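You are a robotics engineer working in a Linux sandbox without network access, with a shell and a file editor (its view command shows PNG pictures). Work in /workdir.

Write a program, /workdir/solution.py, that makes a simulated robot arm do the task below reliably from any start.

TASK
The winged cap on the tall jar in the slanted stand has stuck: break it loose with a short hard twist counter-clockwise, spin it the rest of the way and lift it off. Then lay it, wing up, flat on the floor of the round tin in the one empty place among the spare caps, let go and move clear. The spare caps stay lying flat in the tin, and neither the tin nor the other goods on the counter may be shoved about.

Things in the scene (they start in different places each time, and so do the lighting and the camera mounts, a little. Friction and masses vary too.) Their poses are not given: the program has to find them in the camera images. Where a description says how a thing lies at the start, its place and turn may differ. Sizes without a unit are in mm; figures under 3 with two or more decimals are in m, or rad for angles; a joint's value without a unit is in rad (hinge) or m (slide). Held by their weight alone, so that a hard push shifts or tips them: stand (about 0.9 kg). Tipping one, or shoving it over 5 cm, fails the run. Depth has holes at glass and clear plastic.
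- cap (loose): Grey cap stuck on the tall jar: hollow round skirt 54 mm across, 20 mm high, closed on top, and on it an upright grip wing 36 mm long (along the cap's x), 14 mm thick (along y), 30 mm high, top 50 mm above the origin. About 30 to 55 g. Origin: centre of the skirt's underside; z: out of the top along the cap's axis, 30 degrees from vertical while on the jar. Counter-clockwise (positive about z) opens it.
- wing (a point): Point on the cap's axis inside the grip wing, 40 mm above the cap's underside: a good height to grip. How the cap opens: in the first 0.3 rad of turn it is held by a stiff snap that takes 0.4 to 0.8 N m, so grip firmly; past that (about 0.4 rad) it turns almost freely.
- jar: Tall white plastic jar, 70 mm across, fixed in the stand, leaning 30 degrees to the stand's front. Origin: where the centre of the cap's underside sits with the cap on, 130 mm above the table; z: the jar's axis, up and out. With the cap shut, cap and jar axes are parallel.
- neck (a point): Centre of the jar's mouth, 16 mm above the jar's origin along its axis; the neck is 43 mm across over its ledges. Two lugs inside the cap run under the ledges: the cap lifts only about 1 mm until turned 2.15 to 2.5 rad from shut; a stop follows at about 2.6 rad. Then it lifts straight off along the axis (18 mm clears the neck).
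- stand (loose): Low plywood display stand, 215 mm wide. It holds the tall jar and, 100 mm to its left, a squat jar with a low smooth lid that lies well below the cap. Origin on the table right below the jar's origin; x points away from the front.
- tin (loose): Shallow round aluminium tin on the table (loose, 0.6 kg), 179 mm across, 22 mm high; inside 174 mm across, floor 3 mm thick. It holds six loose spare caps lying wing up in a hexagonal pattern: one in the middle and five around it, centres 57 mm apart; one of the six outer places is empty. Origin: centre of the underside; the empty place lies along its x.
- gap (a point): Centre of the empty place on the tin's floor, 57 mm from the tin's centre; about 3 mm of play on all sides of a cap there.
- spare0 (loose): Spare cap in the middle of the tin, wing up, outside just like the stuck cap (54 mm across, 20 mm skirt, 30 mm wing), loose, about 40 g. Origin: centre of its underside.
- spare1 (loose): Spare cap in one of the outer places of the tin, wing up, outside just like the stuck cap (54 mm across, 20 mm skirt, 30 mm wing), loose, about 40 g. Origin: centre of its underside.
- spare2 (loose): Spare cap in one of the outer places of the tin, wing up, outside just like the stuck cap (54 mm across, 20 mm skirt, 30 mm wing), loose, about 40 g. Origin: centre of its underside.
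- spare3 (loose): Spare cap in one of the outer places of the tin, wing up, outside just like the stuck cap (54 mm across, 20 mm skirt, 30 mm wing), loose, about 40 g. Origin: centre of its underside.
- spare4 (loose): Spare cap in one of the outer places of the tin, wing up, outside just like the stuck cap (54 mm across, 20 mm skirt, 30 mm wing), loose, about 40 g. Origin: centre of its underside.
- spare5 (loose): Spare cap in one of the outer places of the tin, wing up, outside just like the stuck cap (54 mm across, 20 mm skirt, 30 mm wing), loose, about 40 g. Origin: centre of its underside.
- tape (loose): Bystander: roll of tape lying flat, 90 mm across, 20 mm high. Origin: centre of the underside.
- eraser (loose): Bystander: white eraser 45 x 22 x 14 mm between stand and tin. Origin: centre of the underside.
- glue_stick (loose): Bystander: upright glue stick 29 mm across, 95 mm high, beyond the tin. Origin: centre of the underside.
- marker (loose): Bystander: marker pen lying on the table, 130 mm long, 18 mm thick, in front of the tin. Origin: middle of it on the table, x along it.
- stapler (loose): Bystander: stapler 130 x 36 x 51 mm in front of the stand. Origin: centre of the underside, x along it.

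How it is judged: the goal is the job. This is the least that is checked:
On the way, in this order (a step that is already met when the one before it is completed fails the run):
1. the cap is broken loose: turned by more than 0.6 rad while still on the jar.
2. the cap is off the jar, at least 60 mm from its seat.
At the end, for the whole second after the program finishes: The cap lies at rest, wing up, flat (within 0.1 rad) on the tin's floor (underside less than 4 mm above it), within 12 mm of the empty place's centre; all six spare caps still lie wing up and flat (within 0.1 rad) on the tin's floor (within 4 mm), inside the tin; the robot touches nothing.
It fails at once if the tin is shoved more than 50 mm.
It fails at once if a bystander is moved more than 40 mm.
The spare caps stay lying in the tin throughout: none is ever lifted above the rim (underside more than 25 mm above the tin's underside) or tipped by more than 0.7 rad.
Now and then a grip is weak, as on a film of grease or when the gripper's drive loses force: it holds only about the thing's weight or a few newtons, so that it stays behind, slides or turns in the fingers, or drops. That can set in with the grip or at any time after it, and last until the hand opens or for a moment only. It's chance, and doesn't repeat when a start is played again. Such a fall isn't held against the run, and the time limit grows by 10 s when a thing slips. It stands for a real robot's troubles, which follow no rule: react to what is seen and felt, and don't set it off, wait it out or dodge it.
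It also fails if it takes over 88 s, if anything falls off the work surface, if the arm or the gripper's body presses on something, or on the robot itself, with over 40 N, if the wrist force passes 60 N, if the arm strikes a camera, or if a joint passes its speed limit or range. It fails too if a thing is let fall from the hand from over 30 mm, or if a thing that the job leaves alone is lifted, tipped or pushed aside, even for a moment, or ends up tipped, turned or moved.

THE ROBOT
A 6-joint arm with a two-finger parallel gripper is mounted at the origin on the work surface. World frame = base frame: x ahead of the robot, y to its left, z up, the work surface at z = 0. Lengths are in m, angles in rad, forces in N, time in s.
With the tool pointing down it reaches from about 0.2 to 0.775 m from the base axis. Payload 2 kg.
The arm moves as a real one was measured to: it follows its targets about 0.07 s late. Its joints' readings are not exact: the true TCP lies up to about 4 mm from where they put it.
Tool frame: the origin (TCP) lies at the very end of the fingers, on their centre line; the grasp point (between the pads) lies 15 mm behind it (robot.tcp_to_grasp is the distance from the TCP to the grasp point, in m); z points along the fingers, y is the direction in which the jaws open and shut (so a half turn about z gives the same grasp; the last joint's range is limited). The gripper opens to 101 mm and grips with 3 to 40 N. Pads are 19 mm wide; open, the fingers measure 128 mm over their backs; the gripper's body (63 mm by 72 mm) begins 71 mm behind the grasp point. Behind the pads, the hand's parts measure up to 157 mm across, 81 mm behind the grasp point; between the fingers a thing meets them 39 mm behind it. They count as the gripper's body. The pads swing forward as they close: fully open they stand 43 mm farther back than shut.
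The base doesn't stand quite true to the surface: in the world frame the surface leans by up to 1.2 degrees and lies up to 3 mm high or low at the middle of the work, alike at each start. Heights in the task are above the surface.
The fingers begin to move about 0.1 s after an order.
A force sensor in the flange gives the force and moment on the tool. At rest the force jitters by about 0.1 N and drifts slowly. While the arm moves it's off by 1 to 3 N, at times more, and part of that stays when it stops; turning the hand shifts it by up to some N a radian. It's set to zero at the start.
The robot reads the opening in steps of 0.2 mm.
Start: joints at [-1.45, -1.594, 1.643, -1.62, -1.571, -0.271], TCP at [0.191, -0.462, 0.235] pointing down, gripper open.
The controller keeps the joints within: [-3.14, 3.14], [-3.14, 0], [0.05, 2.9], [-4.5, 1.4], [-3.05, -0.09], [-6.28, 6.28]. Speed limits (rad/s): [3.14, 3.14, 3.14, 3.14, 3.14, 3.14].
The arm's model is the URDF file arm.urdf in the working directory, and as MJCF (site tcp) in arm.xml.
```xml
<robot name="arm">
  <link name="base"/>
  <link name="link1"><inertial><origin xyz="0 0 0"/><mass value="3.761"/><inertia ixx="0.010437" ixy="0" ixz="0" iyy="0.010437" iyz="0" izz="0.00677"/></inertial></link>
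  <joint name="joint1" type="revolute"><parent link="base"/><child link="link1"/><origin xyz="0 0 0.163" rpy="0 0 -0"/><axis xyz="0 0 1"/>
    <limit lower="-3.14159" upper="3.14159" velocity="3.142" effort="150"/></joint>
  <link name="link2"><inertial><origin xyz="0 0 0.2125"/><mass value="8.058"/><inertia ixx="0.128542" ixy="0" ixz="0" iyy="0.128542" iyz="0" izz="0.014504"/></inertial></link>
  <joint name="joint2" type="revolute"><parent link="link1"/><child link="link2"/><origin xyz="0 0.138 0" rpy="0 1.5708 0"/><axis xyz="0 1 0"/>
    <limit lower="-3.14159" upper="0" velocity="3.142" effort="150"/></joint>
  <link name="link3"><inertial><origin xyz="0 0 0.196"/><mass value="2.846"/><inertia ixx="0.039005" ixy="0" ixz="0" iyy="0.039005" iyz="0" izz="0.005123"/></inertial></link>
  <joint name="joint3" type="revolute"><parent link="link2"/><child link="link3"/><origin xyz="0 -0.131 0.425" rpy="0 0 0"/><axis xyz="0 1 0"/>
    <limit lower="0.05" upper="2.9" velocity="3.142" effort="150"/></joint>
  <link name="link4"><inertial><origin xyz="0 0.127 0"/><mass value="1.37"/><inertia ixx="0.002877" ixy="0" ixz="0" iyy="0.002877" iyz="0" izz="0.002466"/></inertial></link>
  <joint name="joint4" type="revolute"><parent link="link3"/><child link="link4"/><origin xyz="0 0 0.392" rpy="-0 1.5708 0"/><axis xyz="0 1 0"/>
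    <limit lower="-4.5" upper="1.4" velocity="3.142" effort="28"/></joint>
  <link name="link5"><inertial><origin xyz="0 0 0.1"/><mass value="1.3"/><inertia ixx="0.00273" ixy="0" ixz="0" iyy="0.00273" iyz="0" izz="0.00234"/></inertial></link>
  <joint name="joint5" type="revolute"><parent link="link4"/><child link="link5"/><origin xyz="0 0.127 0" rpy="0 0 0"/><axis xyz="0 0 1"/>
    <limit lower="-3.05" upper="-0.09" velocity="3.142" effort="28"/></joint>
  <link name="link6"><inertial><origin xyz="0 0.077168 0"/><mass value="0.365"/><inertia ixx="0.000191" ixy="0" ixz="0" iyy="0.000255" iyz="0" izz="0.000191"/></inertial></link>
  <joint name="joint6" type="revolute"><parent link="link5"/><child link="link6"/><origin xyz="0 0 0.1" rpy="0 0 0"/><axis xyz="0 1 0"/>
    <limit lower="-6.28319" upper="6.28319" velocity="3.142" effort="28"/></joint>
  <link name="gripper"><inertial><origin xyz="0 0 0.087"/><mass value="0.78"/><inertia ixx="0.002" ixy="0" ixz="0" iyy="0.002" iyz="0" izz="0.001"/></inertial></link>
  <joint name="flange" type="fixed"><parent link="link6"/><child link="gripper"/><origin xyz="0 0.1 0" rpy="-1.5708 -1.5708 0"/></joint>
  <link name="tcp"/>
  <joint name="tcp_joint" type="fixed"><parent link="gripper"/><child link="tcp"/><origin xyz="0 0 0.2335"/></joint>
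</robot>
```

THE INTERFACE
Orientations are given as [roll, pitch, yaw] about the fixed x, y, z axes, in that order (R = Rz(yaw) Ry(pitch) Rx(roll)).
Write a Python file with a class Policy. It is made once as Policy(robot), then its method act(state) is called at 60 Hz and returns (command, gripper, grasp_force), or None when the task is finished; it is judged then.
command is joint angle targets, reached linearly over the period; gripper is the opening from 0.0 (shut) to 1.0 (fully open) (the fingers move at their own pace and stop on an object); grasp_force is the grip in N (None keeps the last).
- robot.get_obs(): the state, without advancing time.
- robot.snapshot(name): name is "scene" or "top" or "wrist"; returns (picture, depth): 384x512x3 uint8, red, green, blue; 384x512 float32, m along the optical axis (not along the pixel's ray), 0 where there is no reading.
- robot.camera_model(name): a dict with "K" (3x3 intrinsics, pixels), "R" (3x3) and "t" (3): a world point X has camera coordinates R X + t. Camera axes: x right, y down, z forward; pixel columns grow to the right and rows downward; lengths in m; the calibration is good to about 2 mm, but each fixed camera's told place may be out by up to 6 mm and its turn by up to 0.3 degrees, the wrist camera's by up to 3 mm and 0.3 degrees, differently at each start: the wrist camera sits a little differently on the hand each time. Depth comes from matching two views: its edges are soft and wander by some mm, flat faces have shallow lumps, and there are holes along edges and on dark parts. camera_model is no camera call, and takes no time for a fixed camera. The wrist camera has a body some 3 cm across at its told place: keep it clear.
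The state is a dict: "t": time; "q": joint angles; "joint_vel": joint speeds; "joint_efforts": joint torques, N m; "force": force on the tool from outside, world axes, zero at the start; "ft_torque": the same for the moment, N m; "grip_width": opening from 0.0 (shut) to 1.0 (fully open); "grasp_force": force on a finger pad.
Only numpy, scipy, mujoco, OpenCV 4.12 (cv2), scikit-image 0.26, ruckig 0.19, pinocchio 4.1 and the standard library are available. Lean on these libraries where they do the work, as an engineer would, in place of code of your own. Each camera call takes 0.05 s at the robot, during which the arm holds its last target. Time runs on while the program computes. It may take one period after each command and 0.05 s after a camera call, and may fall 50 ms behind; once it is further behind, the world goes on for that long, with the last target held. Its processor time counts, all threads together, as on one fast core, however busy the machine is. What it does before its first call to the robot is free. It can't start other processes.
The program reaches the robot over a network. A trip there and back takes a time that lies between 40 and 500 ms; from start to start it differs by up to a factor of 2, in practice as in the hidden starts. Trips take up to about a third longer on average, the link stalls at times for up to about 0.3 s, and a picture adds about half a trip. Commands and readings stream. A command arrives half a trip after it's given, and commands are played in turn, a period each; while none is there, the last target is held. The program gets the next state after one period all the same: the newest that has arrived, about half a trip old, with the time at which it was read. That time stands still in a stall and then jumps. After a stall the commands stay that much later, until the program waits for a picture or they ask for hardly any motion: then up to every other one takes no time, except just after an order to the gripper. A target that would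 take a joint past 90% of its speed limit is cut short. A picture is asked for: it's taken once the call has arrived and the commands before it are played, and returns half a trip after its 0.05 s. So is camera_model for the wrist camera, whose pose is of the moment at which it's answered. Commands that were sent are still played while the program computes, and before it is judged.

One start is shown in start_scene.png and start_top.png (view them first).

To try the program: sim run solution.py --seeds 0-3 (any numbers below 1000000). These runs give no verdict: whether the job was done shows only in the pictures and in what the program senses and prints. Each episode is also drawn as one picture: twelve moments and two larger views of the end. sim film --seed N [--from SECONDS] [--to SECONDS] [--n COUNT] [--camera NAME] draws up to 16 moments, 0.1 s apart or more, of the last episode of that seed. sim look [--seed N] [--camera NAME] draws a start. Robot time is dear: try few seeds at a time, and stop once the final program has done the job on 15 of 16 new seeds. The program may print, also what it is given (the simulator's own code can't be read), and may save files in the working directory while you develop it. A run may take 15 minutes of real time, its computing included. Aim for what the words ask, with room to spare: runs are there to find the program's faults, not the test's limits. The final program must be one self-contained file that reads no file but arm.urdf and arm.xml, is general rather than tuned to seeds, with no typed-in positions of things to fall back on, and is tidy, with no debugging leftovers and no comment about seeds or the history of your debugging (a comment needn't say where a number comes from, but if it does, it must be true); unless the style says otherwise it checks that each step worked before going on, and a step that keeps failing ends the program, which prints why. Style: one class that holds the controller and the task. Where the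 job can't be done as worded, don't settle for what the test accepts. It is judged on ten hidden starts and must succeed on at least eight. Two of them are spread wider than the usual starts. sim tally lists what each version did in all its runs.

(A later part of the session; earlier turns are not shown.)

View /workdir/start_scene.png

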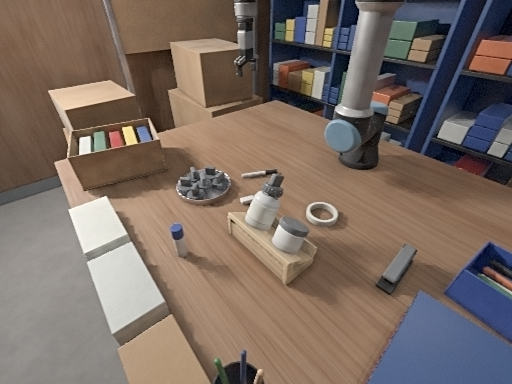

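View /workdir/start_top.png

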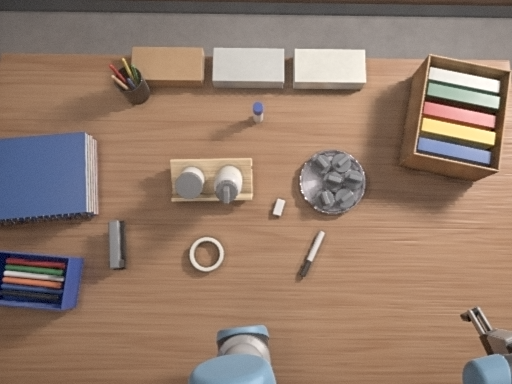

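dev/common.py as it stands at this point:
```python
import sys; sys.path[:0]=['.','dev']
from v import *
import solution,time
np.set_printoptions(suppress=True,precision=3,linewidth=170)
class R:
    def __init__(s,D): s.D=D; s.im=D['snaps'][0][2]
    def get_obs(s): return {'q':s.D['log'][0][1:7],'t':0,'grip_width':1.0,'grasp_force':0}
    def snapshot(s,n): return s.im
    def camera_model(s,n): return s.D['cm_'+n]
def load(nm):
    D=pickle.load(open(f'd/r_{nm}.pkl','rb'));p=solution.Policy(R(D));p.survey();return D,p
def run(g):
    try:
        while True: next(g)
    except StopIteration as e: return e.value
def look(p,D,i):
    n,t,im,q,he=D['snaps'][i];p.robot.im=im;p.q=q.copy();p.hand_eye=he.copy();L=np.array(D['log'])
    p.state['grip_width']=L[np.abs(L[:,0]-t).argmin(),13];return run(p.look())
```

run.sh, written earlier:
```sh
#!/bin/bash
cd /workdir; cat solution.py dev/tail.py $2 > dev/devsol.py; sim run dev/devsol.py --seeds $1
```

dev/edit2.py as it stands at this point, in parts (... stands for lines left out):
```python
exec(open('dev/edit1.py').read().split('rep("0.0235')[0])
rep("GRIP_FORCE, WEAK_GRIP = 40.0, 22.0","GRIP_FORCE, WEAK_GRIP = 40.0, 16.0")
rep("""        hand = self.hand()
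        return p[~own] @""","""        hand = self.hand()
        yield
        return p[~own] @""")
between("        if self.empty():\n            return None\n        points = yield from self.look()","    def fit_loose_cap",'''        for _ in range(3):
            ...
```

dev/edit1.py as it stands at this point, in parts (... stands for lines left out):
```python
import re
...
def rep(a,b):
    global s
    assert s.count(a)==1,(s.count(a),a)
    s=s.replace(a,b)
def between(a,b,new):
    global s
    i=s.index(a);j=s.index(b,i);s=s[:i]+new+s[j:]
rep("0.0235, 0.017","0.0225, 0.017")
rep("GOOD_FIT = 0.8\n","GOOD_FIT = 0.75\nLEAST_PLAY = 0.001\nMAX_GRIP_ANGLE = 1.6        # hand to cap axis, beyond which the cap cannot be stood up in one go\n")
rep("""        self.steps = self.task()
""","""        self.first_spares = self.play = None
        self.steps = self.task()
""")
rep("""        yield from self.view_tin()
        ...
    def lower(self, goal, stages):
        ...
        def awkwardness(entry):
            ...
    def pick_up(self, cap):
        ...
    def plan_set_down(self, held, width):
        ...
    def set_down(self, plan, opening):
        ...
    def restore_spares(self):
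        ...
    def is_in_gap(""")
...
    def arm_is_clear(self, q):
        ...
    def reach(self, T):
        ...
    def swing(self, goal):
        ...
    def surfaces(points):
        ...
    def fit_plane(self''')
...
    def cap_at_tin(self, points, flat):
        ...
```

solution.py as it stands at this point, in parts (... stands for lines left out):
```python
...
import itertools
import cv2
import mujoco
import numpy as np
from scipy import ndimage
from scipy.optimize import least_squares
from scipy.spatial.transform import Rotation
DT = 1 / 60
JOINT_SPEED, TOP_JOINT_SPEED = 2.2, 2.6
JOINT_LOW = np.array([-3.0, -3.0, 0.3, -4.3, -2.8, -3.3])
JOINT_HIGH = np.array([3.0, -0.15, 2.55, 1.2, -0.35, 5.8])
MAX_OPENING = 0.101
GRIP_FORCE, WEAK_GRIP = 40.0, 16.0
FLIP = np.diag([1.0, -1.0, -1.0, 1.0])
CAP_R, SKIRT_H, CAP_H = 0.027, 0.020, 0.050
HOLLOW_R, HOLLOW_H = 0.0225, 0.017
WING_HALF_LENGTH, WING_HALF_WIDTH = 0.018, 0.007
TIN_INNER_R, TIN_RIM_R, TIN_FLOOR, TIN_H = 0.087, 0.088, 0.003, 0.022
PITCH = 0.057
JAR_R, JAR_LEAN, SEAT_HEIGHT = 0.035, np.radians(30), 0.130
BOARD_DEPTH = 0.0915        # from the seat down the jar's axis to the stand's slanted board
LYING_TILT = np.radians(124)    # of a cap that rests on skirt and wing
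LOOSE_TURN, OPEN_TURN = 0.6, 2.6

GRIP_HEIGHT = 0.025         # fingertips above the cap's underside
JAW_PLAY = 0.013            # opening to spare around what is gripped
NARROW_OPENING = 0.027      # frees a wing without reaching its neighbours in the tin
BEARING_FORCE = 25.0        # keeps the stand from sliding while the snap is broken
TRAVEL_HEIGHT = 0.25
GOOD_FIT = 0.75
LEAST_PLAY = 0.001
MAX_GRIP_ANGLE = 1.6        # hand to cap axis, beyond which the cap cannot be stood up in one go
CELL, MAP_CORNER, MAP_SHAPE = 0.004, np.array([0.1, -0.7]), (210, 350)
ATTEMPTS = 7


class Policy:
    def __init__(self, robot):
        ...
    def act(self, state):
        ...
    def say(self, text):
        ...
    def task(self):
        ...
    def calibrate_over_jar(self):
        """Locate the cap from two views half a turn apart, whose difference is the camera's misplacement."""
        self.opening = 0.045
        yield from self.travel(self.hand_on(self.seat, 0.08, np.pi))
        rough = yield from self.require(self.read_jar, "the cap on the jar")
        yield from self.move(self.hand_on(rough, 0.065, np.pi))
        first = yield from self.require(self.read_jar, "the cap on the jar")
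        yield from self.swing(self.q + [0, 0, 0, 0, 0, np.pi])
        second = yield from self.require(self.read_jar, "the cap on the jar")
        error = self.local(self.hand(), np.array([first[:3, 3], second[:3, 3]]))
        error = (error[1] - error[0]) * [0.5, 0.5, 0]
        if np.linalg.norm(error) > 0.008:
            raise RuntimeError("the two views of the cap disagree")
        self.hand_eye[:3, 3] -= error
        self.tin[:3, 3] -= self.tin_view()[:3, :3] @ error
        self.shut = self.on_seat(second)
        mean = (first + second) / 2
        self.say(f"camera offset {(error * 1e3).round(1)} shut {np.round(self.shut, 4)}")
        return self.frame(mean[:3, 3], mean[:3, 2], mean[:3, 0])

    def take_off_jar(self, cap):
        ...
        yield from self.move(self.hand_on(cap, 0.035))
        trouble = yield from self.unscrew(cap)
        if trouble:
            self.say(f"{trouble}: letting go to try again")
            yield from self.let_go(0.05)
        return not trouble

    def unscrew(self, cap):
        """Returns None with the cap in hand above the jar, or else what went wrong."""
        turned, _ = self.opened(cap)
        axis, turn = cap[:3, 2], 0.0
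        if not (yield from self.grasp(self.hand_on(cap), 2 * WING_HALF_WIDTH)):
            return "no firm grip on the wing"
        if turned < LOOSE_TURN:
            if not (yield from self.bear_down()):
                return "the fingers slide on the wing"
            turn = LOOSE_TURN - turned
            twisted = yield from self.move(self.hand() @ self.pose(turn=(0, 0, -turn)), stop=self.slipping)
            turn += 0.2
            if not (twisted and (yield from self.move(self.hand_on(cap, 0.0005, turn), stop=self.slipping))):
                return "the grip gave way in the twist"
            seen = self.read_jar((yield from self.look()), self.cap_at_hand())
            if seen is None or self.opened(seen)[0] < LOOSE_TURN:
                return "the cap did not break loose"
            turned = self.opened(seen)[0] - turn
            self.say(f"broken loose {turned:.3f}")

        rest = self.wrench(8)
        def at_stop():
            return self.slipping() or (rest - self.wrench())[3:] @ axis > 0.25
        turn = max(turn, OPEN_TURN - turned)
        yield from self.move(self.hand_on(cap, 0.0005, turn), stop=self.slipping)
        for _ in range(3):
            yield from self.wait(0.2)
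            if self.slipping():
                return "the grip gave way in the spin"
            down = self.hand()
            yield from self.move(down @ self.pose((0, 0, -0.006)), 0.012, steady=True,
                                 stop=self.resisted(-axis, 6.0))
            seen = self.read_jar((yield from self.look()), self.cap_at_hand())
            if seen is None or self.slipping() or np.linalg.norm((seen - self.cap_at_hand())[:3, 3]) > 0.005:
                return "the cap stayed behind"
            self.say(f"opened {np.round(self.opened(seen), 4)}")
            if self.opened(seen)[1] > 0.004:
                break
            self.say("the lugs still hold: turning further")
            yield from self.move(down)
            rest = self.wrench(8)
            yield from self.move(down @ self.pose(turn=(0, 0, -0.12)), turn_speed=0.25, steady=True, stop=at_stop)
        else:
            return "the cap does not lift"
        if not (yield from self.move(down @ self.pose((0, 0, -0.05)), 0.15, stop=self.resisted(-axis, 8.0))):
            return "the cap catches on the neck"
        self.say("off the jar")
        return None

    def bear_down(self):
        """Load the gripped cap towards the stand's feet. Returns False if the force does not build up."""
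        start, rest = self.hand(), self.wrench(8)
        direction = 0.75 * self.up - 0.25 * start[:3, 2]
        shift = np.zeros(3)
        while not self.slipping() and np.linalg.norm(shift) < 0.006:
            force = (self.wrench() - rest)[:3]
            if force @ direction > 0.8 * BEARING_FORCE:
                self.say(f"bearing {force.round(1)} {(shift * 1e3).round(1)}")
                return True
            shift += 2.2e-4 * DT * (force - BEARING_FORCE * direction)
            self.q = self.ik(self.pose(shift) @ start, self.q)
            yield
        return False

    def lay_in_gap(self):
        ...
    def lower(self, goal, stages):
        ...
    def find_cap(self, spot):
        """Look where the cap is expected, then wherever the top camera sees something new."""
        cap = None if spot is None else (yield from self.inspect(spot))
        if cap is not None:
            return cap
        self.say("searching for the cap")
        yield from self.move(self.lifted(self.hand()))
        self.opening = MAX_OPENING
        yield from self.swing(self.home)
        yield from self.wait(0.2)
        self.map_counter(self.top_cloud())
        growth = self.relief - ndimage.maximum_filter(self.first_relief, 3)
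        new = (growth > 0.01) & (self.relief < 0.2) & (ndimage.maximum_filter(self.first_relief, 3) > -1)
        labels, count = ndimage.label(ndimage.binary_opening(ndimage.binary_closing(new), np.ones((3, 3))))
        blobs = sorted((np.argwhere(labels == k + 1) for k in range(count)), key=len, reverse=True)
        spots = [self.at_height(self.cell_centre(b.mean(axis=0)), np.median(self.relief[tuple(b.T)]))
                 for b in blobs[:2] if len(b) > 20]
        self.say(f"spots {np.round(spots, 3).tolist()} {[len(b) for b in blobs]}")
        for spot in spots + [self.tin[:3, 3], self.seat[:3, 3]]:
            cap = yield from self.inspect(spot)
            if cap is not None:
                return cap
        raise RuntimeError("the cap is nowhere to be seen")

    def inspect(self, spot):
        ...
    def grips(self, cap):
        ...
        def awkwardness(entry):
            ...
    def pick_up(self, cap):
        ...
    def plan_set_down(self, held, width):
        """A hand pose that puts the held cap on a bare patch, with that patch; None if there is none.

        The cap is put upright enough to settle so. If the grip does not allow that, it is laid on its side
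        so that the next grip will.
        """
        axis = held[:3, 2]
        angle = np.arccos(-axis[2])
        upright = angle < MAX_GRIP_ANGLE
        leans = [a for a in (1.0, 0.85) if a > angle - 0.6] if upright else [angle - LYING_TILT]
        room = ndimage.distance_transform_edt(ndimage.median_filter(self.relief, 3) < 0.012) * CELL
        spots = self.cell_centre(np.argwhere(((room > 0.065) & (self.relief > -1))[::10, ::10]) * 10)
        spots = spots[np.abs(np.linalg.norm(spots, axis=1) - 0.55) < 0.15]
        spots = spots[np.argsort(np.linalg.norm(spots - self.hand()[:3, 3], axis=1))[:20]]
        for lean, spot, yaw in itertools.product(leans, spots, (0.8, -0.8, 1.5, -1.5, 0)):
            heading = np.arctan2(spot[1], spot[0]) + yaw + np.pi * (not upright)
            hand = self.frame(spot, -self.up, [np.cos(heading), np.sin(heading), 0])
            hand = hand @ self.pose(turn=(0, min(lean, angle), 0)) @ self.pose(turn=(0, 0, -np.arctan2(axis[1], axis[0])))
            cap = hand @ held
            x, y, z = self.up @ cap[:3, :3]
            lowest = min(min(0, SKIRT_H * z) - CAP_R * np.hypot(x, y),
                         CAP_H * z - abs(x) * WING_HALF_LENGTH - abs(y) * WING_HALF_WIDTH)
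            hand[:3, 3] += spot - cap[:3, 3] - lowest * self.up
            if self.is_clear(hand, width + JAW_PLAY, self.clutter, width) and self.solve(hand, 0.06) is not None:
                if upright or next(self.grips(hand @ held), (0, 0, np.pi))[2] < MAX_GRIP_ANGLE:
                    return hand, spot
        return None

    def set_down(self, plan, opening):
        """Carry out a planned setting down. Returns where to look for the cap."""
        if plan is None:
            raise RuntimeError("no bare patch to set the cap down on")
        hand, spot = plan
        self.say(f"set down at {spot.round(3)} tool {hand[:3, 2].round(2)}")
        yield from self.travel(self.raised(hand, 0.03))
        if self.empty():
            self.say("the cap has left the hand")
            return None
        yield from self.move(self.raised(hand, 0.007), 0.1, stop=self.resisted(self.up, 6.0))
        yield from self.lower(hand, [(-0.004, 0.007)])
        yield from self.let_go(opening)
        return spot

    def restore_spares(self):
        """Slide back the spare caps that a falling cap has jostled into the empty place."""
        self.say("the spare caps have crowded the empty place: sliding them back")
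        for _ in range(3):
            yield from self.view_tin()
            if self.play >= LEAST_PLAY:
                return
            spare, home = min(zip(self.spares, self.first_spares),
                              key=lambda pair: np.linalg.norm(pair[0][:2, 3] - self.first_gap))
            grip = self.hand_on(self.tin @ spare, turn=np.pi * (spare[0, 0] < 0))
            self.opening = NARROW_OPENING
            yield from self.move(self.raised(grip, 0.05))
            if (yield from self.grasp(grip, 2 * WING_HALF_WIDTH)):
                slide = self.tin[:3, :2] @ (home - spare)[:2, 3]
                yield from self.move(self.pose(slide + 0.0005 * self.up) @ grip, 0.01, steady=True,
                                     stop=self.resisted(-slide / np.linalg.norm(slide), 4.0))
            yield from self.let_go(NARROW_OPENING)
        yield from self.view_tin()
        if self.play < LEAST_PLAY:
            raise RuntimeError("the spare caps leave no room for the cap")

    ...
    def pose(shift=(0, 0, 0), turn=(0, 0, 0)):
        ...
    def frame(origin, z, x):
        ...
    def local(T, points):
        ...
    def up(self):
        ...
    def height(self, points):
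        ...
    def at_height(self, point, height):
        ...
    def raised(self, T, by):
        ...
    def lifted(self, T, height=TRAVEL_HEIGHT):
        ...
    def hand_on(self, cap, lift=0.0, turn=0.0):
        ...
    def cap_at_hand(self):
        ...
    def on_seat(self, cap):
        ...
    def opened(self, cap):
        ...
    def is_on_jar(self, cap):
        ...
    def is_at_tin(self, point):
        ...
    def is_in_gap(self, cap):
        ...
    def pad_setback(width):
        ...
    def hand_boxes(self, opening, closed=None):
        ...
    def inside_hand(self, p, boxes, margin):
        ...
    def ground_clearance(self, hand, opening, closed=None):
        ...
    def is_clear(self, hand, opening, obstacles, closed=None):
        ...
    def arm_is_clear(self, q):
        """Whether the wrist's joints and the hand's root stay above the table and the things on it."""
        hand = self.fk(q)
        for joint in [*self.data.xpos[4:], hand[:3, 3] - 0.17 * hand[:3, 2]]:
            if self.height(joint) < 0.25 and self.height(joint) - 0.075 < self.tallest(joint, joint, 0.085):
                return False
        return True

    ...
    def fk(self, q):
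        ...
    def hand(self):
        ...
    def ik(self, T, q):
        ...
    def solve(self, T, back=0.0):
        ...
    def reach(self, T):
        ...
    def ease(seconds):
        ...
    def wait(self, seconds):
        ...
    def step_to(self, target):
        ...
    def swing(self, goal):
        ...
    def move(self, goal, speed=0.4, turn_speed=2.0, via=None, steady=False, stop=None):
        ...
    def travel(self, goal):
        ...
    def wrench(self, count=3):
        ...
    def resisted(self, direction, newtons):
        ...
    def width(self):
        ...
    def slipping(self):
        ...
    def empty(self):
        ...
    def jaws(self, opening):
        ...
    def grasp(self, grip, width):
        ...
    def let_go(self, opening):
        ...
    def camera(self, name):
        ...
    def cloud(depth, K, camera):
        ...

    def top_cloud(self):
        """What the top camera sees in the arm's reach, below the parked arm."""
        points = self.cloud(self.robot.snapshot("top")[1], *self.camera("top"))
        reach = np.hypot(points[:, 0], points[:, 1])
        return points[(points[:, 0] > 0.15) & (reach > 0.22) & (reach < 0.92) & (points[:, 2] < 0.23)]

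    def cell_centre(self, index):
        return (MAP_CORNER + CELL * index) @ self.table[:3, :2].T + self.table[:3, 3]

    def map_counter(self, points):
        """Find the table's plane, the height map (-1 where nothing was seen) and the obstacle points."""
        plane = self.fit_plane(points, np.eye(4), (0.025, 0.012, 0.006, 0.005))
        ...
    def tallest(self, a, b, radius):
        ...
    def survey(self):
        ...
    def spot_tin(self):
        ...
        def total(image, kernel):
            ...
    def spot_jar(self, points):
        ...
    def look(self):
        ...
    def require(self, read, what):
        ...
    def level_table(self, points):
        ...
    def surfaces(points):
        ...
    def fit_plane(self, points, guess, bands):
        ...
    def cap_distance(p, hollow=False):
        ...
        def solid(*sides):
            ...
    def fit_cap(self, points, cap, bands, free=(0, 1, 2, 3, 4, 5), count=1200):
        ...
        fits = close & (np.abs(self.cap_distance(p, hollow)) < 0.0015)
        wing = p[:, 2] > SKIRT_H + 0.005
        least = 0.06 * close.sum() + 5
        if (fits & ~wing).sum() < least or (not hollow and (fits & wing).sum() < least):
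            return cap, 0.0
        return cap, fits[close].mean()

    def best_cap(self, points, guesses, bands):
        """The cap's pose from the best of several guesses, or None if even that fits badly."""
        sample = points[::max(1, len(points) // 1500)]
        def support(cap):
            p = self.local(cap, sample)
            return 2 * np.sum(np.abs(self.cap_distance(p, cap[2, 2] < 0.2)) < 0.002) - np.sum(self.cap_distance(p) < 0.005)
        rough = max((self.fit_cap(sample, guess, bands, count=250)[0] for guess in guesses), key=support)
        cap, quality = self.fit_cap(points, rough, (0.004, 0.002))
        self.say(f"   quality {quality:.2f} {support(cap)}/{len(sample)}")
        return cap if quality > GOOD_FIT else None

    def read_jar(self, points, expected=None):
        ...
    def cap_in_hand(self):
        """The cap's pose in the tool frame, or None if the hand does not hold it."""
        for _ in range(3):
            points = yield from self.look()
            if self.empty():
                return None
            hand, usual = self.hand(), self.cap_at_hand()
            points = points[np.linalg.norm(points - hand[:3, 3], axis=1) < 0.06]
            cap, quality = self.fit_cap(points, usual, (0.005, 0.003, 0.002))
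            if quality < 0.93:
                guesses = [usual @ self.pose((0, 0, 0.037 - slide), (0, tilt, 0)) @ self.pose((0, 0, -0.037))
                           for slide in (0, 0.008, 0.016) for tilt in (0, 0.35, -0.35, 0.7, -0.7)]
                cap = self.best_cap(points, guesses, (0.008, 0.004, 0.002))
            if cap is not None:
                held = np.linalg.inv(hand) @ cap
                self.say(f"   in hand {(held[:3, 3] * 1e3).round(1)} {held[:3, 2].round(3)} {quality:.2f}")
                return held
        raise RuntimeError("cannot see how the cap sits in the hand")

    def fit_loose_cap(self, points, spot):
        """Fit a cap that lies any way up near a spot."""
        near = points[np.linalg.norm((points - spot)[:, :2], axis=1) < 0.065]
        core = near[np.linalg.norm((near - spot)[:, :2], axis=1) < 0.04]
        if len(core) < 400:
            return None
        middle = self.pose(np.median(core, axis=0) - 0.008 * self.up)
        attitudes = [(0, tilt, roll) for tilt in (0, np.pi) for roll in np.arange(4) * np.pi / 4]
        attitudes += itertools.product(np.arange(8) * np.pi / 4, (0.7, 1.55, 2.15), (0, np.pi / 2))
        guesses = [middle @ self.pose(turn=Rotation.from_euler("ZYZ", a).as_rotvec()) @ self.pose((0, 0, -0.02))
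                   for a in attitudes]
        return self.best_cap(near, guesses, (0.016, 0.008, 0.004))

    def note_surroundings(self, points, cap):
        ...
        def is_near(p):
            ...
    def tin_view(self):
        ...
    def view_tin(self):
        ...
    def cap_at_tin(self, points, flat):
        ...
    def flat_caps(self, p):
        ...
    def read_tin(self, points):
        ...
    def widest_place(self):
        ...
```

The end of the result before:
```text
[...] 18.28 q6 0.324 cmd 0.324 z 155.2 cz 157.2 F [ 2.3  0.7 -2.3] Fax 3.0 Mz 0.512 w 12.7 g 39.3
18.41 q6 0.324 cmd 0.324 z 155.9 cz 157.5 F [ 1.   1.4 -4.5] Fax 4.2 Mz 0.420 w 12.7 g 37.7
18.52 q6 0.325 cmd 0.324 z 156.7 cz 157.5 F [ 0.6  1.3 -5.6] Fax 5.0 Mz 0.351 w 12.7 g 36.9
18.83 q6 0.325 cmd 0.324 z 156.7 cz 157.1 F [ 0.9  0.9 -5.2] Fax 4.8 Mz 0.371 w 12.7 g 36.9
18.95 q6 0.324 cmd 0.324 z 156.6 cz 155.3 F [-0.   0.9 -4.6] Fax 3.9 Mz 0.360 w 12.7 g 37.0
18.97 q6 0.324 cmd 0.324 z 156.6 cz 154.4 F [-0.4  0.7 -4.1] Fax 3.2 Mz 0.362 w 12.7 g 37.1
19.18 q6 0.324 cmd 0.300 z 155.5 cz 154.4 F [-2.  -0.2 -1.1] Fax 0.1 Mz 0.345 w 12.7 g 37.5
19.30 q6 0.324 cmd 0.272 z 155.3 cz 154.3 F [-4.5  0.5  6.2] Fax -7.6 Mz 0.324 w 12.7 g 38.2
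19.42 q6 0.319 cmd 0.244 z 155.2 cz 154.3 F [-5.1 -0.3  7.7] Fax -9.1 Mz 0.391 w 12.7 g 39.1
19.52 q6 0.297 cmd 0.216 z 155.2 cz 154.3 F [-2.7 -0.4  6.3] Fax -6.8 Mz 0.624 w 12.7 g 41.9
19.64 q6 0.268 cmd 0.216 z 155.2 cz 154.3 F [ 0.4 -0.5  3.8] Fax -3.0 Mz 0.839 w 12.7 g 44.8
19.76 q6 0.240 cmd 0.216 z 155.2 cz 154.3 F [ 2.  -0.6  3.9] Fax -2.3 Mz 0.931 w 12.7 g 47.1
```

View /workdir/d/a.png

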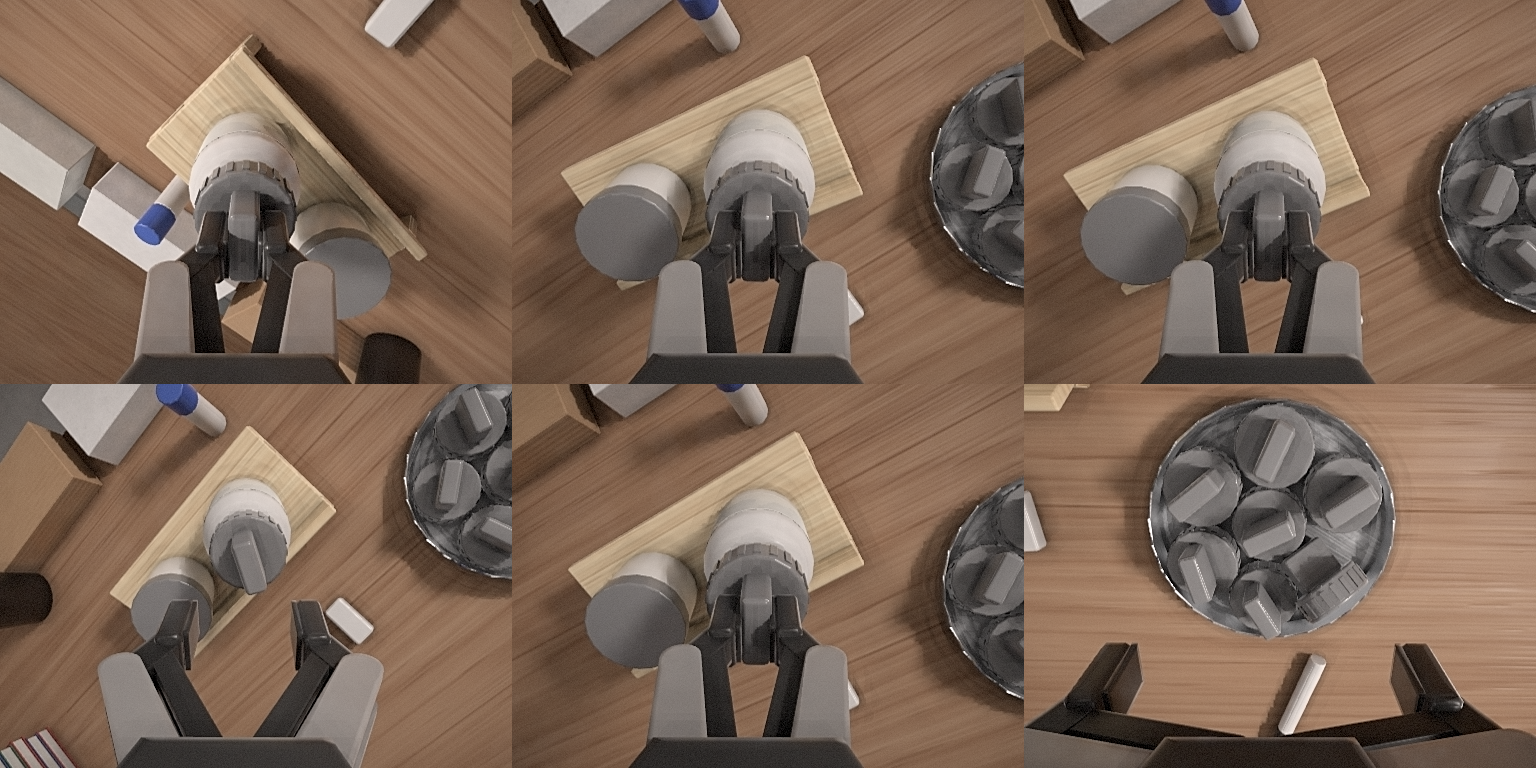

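```bash
cd /workdir; cat > dev/g.py <<'E'
from common import *
def at(D,t0): return int(np.argmin([abs(s[1]-t0) for s in D['snaps']]))
D,p=load('1186');p.robot.im=[s for s in D['snaps'] if s[0]=='top'][1][2];p.map_counter(p.top_cloud())
for t0,spot in [(31.8,[.638,.16,.06]),(34.3,[.638,.16,.06]),(52.4,[.42,-.26,0]),(65.8,[.38,-.26,0]),(82,[.34,-.26,0])]:
    P=look(p,D,at(D,t0));p.level_table(P);solution.GOOD_FIT=-1
    c=p.fit_loose_cap(P[p.height(P)>0.007],np.array(spot))
    print(t0,c[:3,3],c[:3,2],'area',len(p.surfaces(P[(np.abs(p.cap_distance(p.local(c,P),c[2,2]<0.2))<0.002)&(p.height(P)>0.007)])))
    if t0<40: continue
    p.note_surroundings(P,c)
    oc,os_,oa=p.is_clear,p.solve,p.arm_is_clear;n=[0]
    def ic(g,o,ob,w=None):
        r=oc(g,o,ob,w);n[0]+=1
        if n[0]<9:
            L=p.local(g,ob);k=p.inside_hand(L,p.hand_boxes(o,w),0.001)
            lo,hi=solution.JOINT_LOW.copy(),solution.JOINT_HIGH.copy();solution.JOINT_HIGH[:5]+=1;solution.JOINT_LOW[:5]-=1;p.arm_is_clear=lambda q:True;q=os_(g,0.06);solution.JOINT_LOW,solution.JOINT_HIGH=lo,hi;p.arm_is_clear=oa
            print('   ',g[:3,2],'gc %.4f'%p.ground_clearance(g,o,w),k.sum(),L[k][:1],q,q is not None and oa(q),os_(g,.06) is not None)
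        return r
    p.is_clear=ic;t=time.time();g=next(p.grips(c),None);print(g and g[1:],time.time()-t);p.is_clear=oc
E
OMP_NUM_THREADS=1 python dev/g.py
```

```text
[  0.0 s]    quality 0.00 330/1504
31.8 [0.647 0.139 0.094] [-0.502  0.018  0.865] area 418
[  0.0 s]    quality 0.71 448/1540
34.3 [0.628 0.136 0.127] [ 0.415 -0.01  -0.91 ] area 387
[  0.0 s]    quality 0.88 1570/1988
52.4 [ 0.422 -0.271  0.043] [-0.817 -0.01  -0.576] area 351
    [ 0.768 -0.01  -0.64 ] gc 0.0147 0 [] [-1.438 -1.47   2.656 -2.929 -0.708 -1.367] False False
    [ 0.768 -0.01  -0.64 ] gc 0.0192 0 [] [-1.457 -1.508  2.659 -2.873 -0.705 -1.395] False False
    [ 0.768 -0.01  -0.64 ] gc 0.0147 0 [] [-1.438 -1.47   2.656 -2.929 -0.708  1.775] False False
    [ 0.768 -0.01  -0.64 ] gc 0.0192 0 [] [-1.457 -1.508  2.659 -2.873 -0.705  1.746] False False
    [ 0.645 -0.012 -0.764] gc 0.0150 0 [] [-1.311 -1.556  2.565 -2.808 -0.902 -1.238] False False
    [ 0.645 -0.012 -0.764] gc 0.0204 0 [] [-1.325 -1.587  2.566 -2.767 -0.899 -1.255] False False
    [ 0.645 -0.012 -0.764] gc 0.0150 0 [] [-1.311 -1.556  2.565 -2.808 -0.902  1.904] False False
    [ 0.645 -0.012 -0.764] gc 0.0204 0 [] [-1.325 -1.587  2.566 -2.767 -0.899  1.887] False False
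(0.054, np.float64(1.8325957145940461)) 0.10654783248901367
[  0.0 s]    quality 0.86 1458/1934
65.8 [ 0.39  -0.256  0.042] [-0.3    0.745 -0.597] area 234
    [ 0.286 -0.73  -0.621] gc 0.0145 0 [] [-0.527 -1.166  2.67  -3.854 -2.08   0.45 ] True False
    [ 0.286 -0.73  -0.621] gc 0.0190 0 [] [-0.514 -1.192  2.677 -3.831 -2.089  0.461] True False
    [ 0.286 -0.73  -0.621] gc 0.0145 0 [] [-0.527 -1.166  2.67  -3.854 -2.08  -2.692] True False
    [ 0.286 -0.73  -0.621] gc 0.0190 0 [] [-0.514 -1.192  2.677 -3.831 -2.089 -2.681] True False
    [ 0.241 -0.619 -0.748] gc 0.0149 0 [] [-0.607 -1.404  2.626 -3.428 -1.951  0.457] True False
    [ 0.241 -0.619 -0.748] gc 0.0202 0 [] [-0.598 -1.433  2.63  -3.399 -1.957  0.465] True False
    [ 0.241 -0.619 -0.748] gc 0.0149 0 [] [-0.607 -1.404  2.626 -3.428 -1.951 -2.684] True False
    [ 0.241 -0.619 -0.748] gc 0.0202 0 [] [-0.598 -1.433  2.63  -3.399 -1.957 -2.676] True False
(0.054, np.float64(1.4835298641951802)) 0.07721757888793945
[  0.0 s]    quality 0.92 1527/1650
82 [ 0.333 -0.262  0.008] [-0.004  0.022  1.   ] area 192
    [ 0.004 -0.022 -1.   ] gc 0.0256 0 [] [-0.98  -1.634  2.239 -2.196 -1.58   0.227] False False
    [ 0.004 -0.022 -1.   ] gc 0.0256 0 [] [-0.98  -1.634  2.239 -2.196 -1.58  -2.914] False False
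    [-0.089  0.221 -0.971] gc 0.0233 1 [[ 0.006 -0.027 -0.14 ]] [-1.02  -1.475  2.027 -1.886 -1.531  0.184] False False
    [ 0.095 -0.263 -0.96 ] gc 0.0232 0 [] [-0.922 -1.737  2.447 -2.552 -1.654  0.274] False False
    [ 0.095 -0.263 -0.96 ] gc 0.0232 0 [] [-0.922 -1.737  2.447 -2.552 -1.654 -2.868] False False
    [-0.089  0.221 -0.971] gc 0.0233 1 [[-0.006  0.027 -0.14 ]] [-1.02  -1.475  2.027 -1.886 -1.531 -2.958] False False
    [-0.175  0.448 -0.877] gc 0.0218 1 [[-0.027 -0.027 -0.137]] [-1.046 -1.29   1.816 -1.6   -1.498  0.144] False False
    [ 0.181 -0.486 -0.855] gc 0.0218 0 [] [-0.838 -1.716  2.64  -3.008 -1.763  0.318] True False
None 0.07302546501159668
```

```bash
cd /workdir; cat > dev/edit3.py <<'E'
exec(open('dev/edit1.py').read().split('rep("0.0235')[0])
between('        """What the top camera sees in','    def cell_centre','''        """What the top camera sees in the arm's reach, less the parked arm and its blurred outline."""
        _, depth = self.robot.snapshot("top")
        points = self.cloud(depth, *self.camera("top"))
        arm = np.zeros(depth.shape, bool)
        arm[depth > 0] = points[:, 2] > 0.23
        points = points[~ndimage.maximum_filter(arm, 11)[depth > 0]]
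        reach = np.hypot(points[:, 0], points[:, 1])
        return points[(points[:, 0] > 0.15) & (reach > 0.22) & (reach < 0.92)]

''')
rep("0.6, 2.6\n","0.6, 2.58\n")
rep("2.55, 1.2","2.7, 1.2")
rep("""        self.shut = self.on_seat(second)
        mean = (first + second) / 2
""","""        mean = (first + second) / 2
        cap = self.frame(mean[:3, 3], mean[:3, 2], mean[:3, 0])
        self.shut = self.on_seat(cap)
""")
rep("        return self.frame(mean[:3, 3], mean[:3, 2], mean[:3, 0])\n","        return cap\n")
between("    def unscrew(self, cap):","    def bear_down",'''    def unscrew(self, cap):
        """Returns None with the cap in hand above the jar, or else what went wrong."""
        if not (yield from self.grasp(self.hand_on(cap), 2 * WING_HALF_WIDTH)):
            return "no firm grip on the wing"
        turned, turn = self.opened(cap)[0], 0.0
        if turned < LOOSE_TURN:
            if not (yield from self.bear_down()):
                return "the fingers slide on the wing"
            turn = LOOSE_TURN - turned
            twisted = yield from self.move(self.hand() @ self.pose(turn=(0, 0, -turn)), stop=self.slipping)
            turn += 0.2
            if not (twisted and (yield from self.move(self.hand_on(cap, UNLOAD, turn), stop=self.slipping))):
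                return "the grip gave way in the twist"
            seen = self.read_jar((yield from self.look()), self.cap_at_hand())
            if seen is None or self.opened(seen)[0] < LOOSE_TURN:
                return "the cap did not break loose"
            turned = self.opened(self.cap_at_hand())[0] - turn
            self.say(f"broken loose {turned:.3f}")

        if not (yield from self.move(self.hand_on(cap, UNLOAD, OPEN_TURN - turned), stop=self.slipping)):
            return "the grip gave way in the spin"
        for may_retry in (True, False):
            seated = self.hand()
            yield from self.wait(0.25)
            caught = self.resisted(seated[:3, 2], 5.0)
            yield from self.move(seated @ self.pose((0, 0, -0.006)), 0.012, steady=True, stop=caught)
            seen = self.read_jar((yield from self.look()), self.cap_at_hand())
            if seen is None or self.slipping() or np.linalg.norm((seen - self.cap_at_hand())[:3, 3]) > 0.004:
                yield from self.move(seated)
                return "the grip gave way in the lift"
            self.say(f"opened {np.round(self.opened(seen), 4)} {self.opened(self.cap_at_hand())[0]:.3f}")
            if self.opened(seen)[1] > 0.003:
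                break
            yield from self.move(seated)
            if not may_retry:
                return "the cap does not lift"
            self.say("the cap is still held: feeling for the stop")
            yield from self.turn_near_stop()
        if not (yield from self.move(seated @ self.pose((0, 0, -0.05)), 0.12, stop=self.resisted(seated[:3, 2], 7.0))):
            yield from self.move(seated, 0.1)
            return "the cap catches on the neck"
        self.say("off the jar")
        return None

    def turn_near_stop(self):
        """Turn the gripped cap to just short of its stop, where the lugs are clear and nothing rubs."""
        yield from self.move(self.hand() @ self.pose(turn=(0, 0, 0.1)))
        yield from self.wait(0.3)
        start, rest = self.hand(), self.wrench(8)
        def at_stop():
            return self.slipping() or (self.wrench() - rest)[3:] @ start[:3, 2] > 0.12
        yield from self.move(start @ self.pose(turn=(0, 0, -0.4)), turn_speed=0.15, steady=True, stop=at_stop)
        x = self.fk(self.state["q"])[:3, 0] @ start[:3, :3]
        yield from self.move(start @ self.pose(turn=(0, 0, np.arctan2(x[1], x[0]) + 0.07)))

''')
rep("JAW_PLAY = 0.013 ","UNLOAD = 0.0005             # lift that takes the pads' push off a gripped cap\nJAW_PLAY = 0.013 ")
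rep("slide + 0.0005 * self.up","slide + UNLOAD * self.up")
rep("""        blobs = sorted((np.argwhere(labels == k + 1) for k in range(count)), key=len, reverse=True)
""","""        blobs = sorted((np.argwhere(labels == k + 1) for k in range(count)),
                       key=lambda blob: abs(np.log(len(blob) * CELL ** 2 / (np.pi * CAP_R ** 2))))
""")
rep("GOOD_FIT = 0.75\n","GOOD_FIT, FAIR_FIT = 0.8, 0.65\n")
rep("def best_cap(self, points, guesses, bands):","def best_cap(self, points, guesses, bands, least=GOOD_FIT):")
rep("quality > GOOD_FIT else None","quality > least else None")
rep("(0.016, 0.008, 0.004))","(0.016, 0.008, 0.004), FAIR_FIT)")
rep("""        near = points[np.linalg.norm((points - spot)[:, :2], axis=1) < 0.065]
""","""        near = points[np.linalg.norm((points - spot)[:, :2], axis=1) < 0.065]
        x, y, z = self.local(self.seat, near).T
        near = near[(np.hypot(x, y) > JAR_R + 0.004) | (z > SKIRT_H) | (z < -BOARD_DEPTH)]
""")
rep("cap = self.best_cap(points, guesses, (0.008, 0.004, 0.002))","cap = self.best_cap(points, guesses, (0.008, 0.004, 0.002), 0.75)")
rep("""        \"\"\"Whether the wrist's joints and the hand's root stay above the table and the things on it.\"\"\"
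        hand = self.fk(q)
        for joint in [*self.data.xpos[4:], hand[:3, 3] - 0.17 * hand[:3, 2]]:
""","""        \"\"\"Whether the wrist's joints and the hand's root keep off the arm's own bulk and the things on the table.\"\"\"
        hand = self.fk(q)
        _, _, shoulder, elbow, *wrist = self.data.xpos
        bulk = np.vstack([np.linspace((0, 0, 0), (0, 0, shoulder[2]), 4), np.linspace(shoulder, elbow, 9)])
        for joint in [*wrist, hand[:3, 3] - 0.17 * hand[:3, 2]]:
            if np.linalg.norm(bulk - joint, axis=1).min() < 0.17:
                return False
""")
rep("- 0.55) < 0.15]","- 0.58) < 0.11]")
rep("(0.8, -0.8, 1.5, -1.5, 0)","(0.8, -0.8, 1.4, -1.4, 0) if upright else (1.4, -1.4, 0.8, -0.8)")
rep("""        for lean, spot, yaw in itertools.product(leans, spots, (0.8, -0.8, 1.4, -1.4, 0) if upright else (1.4, -1.4, 0.8, -0.8)):
""","""        yaws = (0.8, -0.8, 1.4, -1.4, 0) if upright else (1.4, -1.4, 0.8, -0.8)
        for lean, spot, yaw in itertools.product(leans, spots, yaws):
""")
rep("[(-0.004, 0.007)]","[(-0.006, 0.008)]")
open('solution.py','w').write(s)
E
python dev/edit3.py; OMP_NUM_THREADS=1 python dev/g.py | grep -v '^    '; dev/run.sh 10-17 | grep -v -e 'quality 0.9[5-9]' -e bearing -e offset -e printed
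```

```text
[  0.0 s]    quality 0.00 330/1504
seed 10: ran (25.67 s, 0.16 s of it while the program computed)
  peaks (forces smoothed over 0.04 s; joint_speed as a share of its limit): {'wrist_N': 27.22, 'joint_speed': 0.69}
    [  1.9 s]    tin [ 0.4862 -0.1525  0.0054] gap [0.0569 0.0014] play 0.0031 seen 6 extra []
    [  4.0 s]    stand yaw -0.200 lean 0.524 [0.6828 0.0471 0.13  ]
    [  4.8 s]    stand yaw -0.200 lean 0.525 [0.6829 0.0473 0.1299]
    [  8.0 s]    stand yaw -0.205 lean 0.527 [0.6878 0.0428 0.1332]
    [ 13.0 s]    stand yaw -0.179 lean 0.541 [0.6859 0.045  0.1309]
    [ 13.0 s] broken loose -0.021
    [ 15.9 s]    stand yaw -0.177 lean 0.542 [0.6857 0.0451 0.1309]
    [ 15.9 s] opened [2.5861 0.0067] 2.578
    [ 16.6 s] off the jar
    [ 18.1 s]    in hand [-0.3 -0.1 25.3] [ 0.007 -0.    -1.   ] 0.97
    [ 21.5 s] lowered -0.0002
    [ 24.3 s]    tin [ 0.4895 -0.1543  0.0054] gap [0.0569 0.0014] play 0.0031 seen 6 extra [array([-0.2, -0.7])]
    [ 24.3 s] done: the cap lies flat among the six spare caps
    dump 3040
seed 11: ran (35.17 s, 0.18 s of it while the program computed)
  peaks (forces smoothed over 0.04 s; joint_speed as a share of its limit): {'wrist_N': 24.74, 'joint_speed': 0.7}
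    [  2.1 s]    tin [ 0.6142 -0.0915  0.0045] gap [-0.053  -0.0216] play 0.0027 seen 6 extra []
    [  4.4 s]    stand yaw -0.271 lean 0.525 [0.6518 0.1443 0.1274]
    [  5.1 s]    stand yaw -0.271 lean 0.522 [0.6517 0.1445 0.127 ]
    [  8.2 s]    stand yaw -0.251 lean 0.529 [0.6596 0.1461 0.1311]
    [ 10.6 s] the fingers slide on the wing: letting go to try again
    [ 12.7 s]    stand yaw -0.248 lean 0.527 [0.6557 0.1457 0.1289]
    [ 15.2 s] the fingers slide on the wing: letting go to try again
    [ 17.3 s]    stand yaw -0.247 lean 0.529 [0.6562 0.1456 0.129 ]
    [ 22.3 s]    stand yaw -0.198 lean 0.553 [0.6569 0.1455 0.1287]
    [ 22.3 s] broken loose -0.040
    [ 25.2 s]    stand yaw -0.216 lean 0.555 [0.6566 0.1463 0.1288]
    [ 25.2 s] opened [2.5762 0.0065] 2.596
    [ 25.9 s] off the jar
    [ 27.6 s]    in hand [-0.4 -0.6 25.3] [ 0.005 -0.003 -1.   ] 0.97
    [ 31.0 s] lowered -0.0004
    [ 33.8 s]    tin [ 0.6186 -0.0896  0.0046] gap [-0.053  -0.0217] play 0.0027 seen 6 extra [array([-0.6, -0.6])]
    [ 33.8 s] done: the cap lies flat among the six spare caps
    dump 0536
seed 12: ran (32.23 s, 0.21 s of it while the program computed)
  peaks (forces smoothed over 0.04 s; joint_speed as a share of its limit): {'wrist_N': 26.76, 'joint_speed': 0.7}
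    [  2.2 s]    tin [ 0.6525 -0.0651  0.007 ] gap [-0.0565 -0.0092] play 0.0027 seen 6 extra []
    [  4.4 s]    stand yaw -0.186 lean 0.519 [0.5723 0.1571 0.131 ]
    [  5.2 s]    stand yaw -0.185 lean 0.517 [0.572  0.1573 0.1307]
    [  8.3 s]    stand yaw -0.188 lean 0.525 [0.5727 0.1568 0.1311]
    [ 13.2 s]    stand yaw -0.152 lean 0.539 [0.5728 0.1571 0.1301]
    [ 13.2 s] broken loose -0.031
    [ 16.1 s]    stand yaw -0.152 lean 0.522 [0.5748 0.1555 0.1306]
    [ 16.5 s] the grip gave way in the lift: letting go to try again
    [ 18.6 s]    stand yaw -0.149 lean 0.518 [0.5766 0.1561 0.1305]
    [ 22.4 s]    stand yaw -0.148 lean 0.521 [0.5764 0.156  0.1306]
    [ 22.4 s] opened [2.6262 0.0067] 2.579
    [ 23.1 s] off the jar
    [ 24.6 s]    in hand [-1.3  0.1 28.1] [ 0.028  0.002 -1.   ] 0.97
    [ 27.9 s] lowered -0.0005
    [ 30.8 s]    tin [ 0.6531 -0.0653  0.0072] gap [-0.0565 -0.0093] play 0.0027 seen 6 extra [array([-0.2,  0.6])]
    [ 30.8 s] done: the cap lies flat among the six spare caps
    dump 0762
seed 13: ran (25.9 s, 0.16 s of it while the program computed)
  peaks (forces smoothed over 0.04 s; joint_speed as a share of its limit): {'wrist_N': 25.91, 'joint_speed': 0.69}
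    [  1.8 s]    tin [ 0.5093 -0.1861  0.0083] gap [-0.0557  0.0141] play 0.0025 seen 6 extra []
    [  3.8 s]    stand yaw -0.152 lean 0.520 [0.6842 0.1191 0.1317]
    [  4.5 s]    stand yaw -0.153 lean 0.521 [0.6843 0.1192 0.1316]
    [  7.6 s]    stand yaw -0.138 lean 0.518 [0.6863 0.1234 0.1325]
    [ 12.7 s]    stand yaw -0.112 lean 0.530 [0.6859 0.1215 0.1314]
    [ 12.7 s] broken loose -0.022
    [ 15.5 s]    stand yaw -0.123 lean 0.536 [0.6857 0.1215 0.1313]
    [ 15.5 s] opened [2.6312 0.007 ] 2.590
    [ 16.2 s] off the jar
    [ 18.3 s]    in hand [-0.4  0.  25.3] [ 0.001 -0.002 -1.   ] 0.98
    [ 21.5 s] lowered -0.0003
    [ 24.5 s]    tin [ 0.5104 -0.1841  0.0084] gap [-0.0555  0.014 ] play 0.0027 seen 6 extra [array([0.7, 0.6])]
    [ 24.5 s] done: the cap lies flat among the six spare caps
    dump 0779
seed 14: ran (25.45 s, 0.15 s of it while the program computed)
  peaks (forces smoothed over 0.04 s; joint_speed as a share of its limit): {'wrist_N': 25.37, 'joint_speed': 0.69}
    [  1.9 s]    tin [ 0.6173 -0.1498  0.0087] gap [0.0071 0.0567] play 0.0027 seen 6 extra []
    [  3.9 s]    stand yaw 0.154 lean 0.520 [0.5699 0.2293 0.1292]
    [  4.6 s]    stand yaw 0.153 lean 0.522 [0.5694 0.2298 0.129 ]
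    [  7.8 s]    stand yaw 0.156 lean 0.524 [0.5731 0.2321 0.1311]
    [ 12.7 s]    stand yaw 0.207 lean 0.553 [0.5718 0.2314 0.1293]
    [ 12.7 s] broken loose -0.042
    [ 15.5 s]    stand yaw 0.207 lean 0.547 [0.5717 0.2314 0.1294]
    [ 15.5 s] opened [2.6148 0.0067] 2.579
    [ 16.2 s] off the jar
    [ 18.1 s]    in hand [-0.3  0.  25.7] [ 0.     0.003 -1.   ] 0.98
    [ 21.4 s] lowered -0.0007
    [ 24.1 s]    tin [ 0.6195 -0.1489  0.0087] gap [0.0075 0.0566] play 0.0029 seen 6 extra [array([ 0.5, -0. ])]
    [ 24.1 s] done: the cap lies flat among the six spare caps
    dump 0329
seed 15: ran (25.94 s, 0.16 s of it while the program computed)
  peaks (forces smoothed over 0.04 s; joint_speed as a share of its limit): {'wrist_N': 27.77, 'joint_speed': 0.69}
    [  1.8 s]    tin [ 0.5907 -0.2455  0.0099] gap [-0.0126  0.0557] play 0.0029 seen 6 extra []
    [  3.9 s]    stand yaw -0.252 lean 0.518 [0.5821 0.1659 0.1299]
    [  4.7 s]    stand yaw -0.252 lean 0.519 [0.582  0.166  0.1298]
    [  7.9 s]    stand yaw -0.254 lean 0.533 [0.5834 0.1603 0.1313]
    [ 12.9 s]    stand yaw -0.224 lean 0.543 [0.583  0.1631 0.1298]
    [ 12.9 s] broken loose -0.026
    [ 15.8 s]    stand yaw -0.224 lean 0.536 [0.5828 0.163  0.1301]
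    [ 15.8 s] opened [2.56   0.0066] 2.580
    [ 16.4 s] off the jar
    [ 18.4 s]    in hand [-0.1  0.2 25.4] [ 0.007  0.001 -1.   ] 0.98
    [ 21.8 s] lowered -0.0002
    [ 24.5 s]    tin [ 0.5922 -0.2483  0.0099] gap [-0.0125  0.0558] play 0.0028 seen 6 extra [array([0.3, 0.4])]
    [ 24.5 s] done: the cap lies flat among the six spare caps
    dump 0081
seed 16: ran (25.99 s, 0.17 s of it while the program computed)
  peaks (forces smoothed over 0.04 s; joint_speed as a share of its limit): {'wrist_N': 27.6, 'joint_speed': 0.69}
    [  1.8 s]    tin [ 0.4664 -0.1263  0.007 ] gap [ 0.0093 -0.0563] play 0.0029 seen 6 extra []
    [  4.0 s]    stand yaw -0.110 lean 0.521 [0.6235 0.2102 0.1288]
    [  4.8 s]    stand yaw -0.108 lean 0.521 [0.6235 0.2101 0.1287]
    [  7.8 s]    stand yaw -0.097 lean 0.526 [0.6288 0.2098 0.1317]
    [ 12.9 s]    stand yaw -0.068 lean 0.539 [0.6267 0.2099 0.1296]
    [ 12.9 s] broken loose -0.024
    [ 15.7 s]    stand yaw -0.079 lean 0.539 [0.6263 0.2101 0.1297]
    [ 15.7 s] opened [2.6485 0.0067] 2.589
    [ 16.4 s] off the jar
    [ 18.5 s]    in hand [-0.3 -0.2 25.3] [ 0.003 -0.002 -1.   ] 0.98
    [ 21.9 s] lowered -0.0002
    [ 24.6 s]    tin [ 0.4694 -0.1259  0.007 ] gap [ 0.0091 -0.0563] play 0.0027 seen 6 extra [array([-0.7, -0.7])]
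    [ 24.6 s] done: the cap lies flat among the six spare caps
    dump 5200
seed 17: ran (26.03 s, 0.15 s of it while the program computed)
  peaks (forces smoothed over 0.04 s; joint_speed as a share of its limit): {'wrist_N': 24.17, 'joint_speed': 0.69}
    [  1.9 s]    tin [ 0.5543 -0.2259  0.0094] gap [0.0395 0.0411] play 0.0029 seen 6 extra []
    [  4.0 s]    stand yaw -0.101 lean 0.525 [0.629  0.1478 0.1314]
    [  4.8 s]    stand yaw -0.102 lean 0.526 [0.6291 0.1479 0.1314]
    [  8.0 s]    stand yaw -0.085 lean 0.527 [0.6283 0.1489 0.1309]
    [ 12.9 s]    stand yaw -0.039 lean 0.551 [0.6292 0.148  0.1306]
    [ 12.9 s] broken loose -0.038
    [ 15.8 s]    stand yaw -0.054 lean 0.548 [0.6294 0.1487 0.1307]
    [ 15.8 s] opened [2.6182 0.007 ] 2.593
    [ 16.5 s] off the jar
    [ 18.4 s]    in hand [-0.1 -0.4 25.3] [ 0.002 -0.004 -1.   ] 0.97
    [ 21.8 s] lowered 0.0001
    [ 24.6 s]    tin [ 0.5538 -0.2255  0.0094] gap [0.0397 0.041 ] play 0.0030 seen 6 extra [array([ 0.3, -1.1])]
    [ 24.6 s] done: the cap lies flat among the six spare caps
    dump 2883
seed 10 drawn, picture: /workdir/pics/film_36_10.png
seed 11 drawn, picture: /workdir/pics/film_36_11.png
seed 12 drawn, picture: /workdir/pics/film_36_12.png
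seed 13 drawn, picture: /workdir/pics/film_36_13.png
seed 14 drawn, picture: /workdir/pics/film_36_14.png
seed 15 drawn, picture: /workdir/pics/film_36_15.png
seed 16 drawn, picture: /workdir/pics/film_36_16.png
seed 17 drawn, picture: /workdir/pics/film_36_17.png
8 run
Traceback (most recent call last):
  File "/workdir/dev/g.py", line 7, in <module>
    print(t0,c[:3,3],c[:3,2],'area',len(p.surfaces(P[(np.abs(p.cap_distance(p.local(c,P),c[2,2]<0.2))<0.002)&(p.height(P)>0.007)])))
             ~^^^^^^
TypeError: 'NoneType' object is not subscriptable
```

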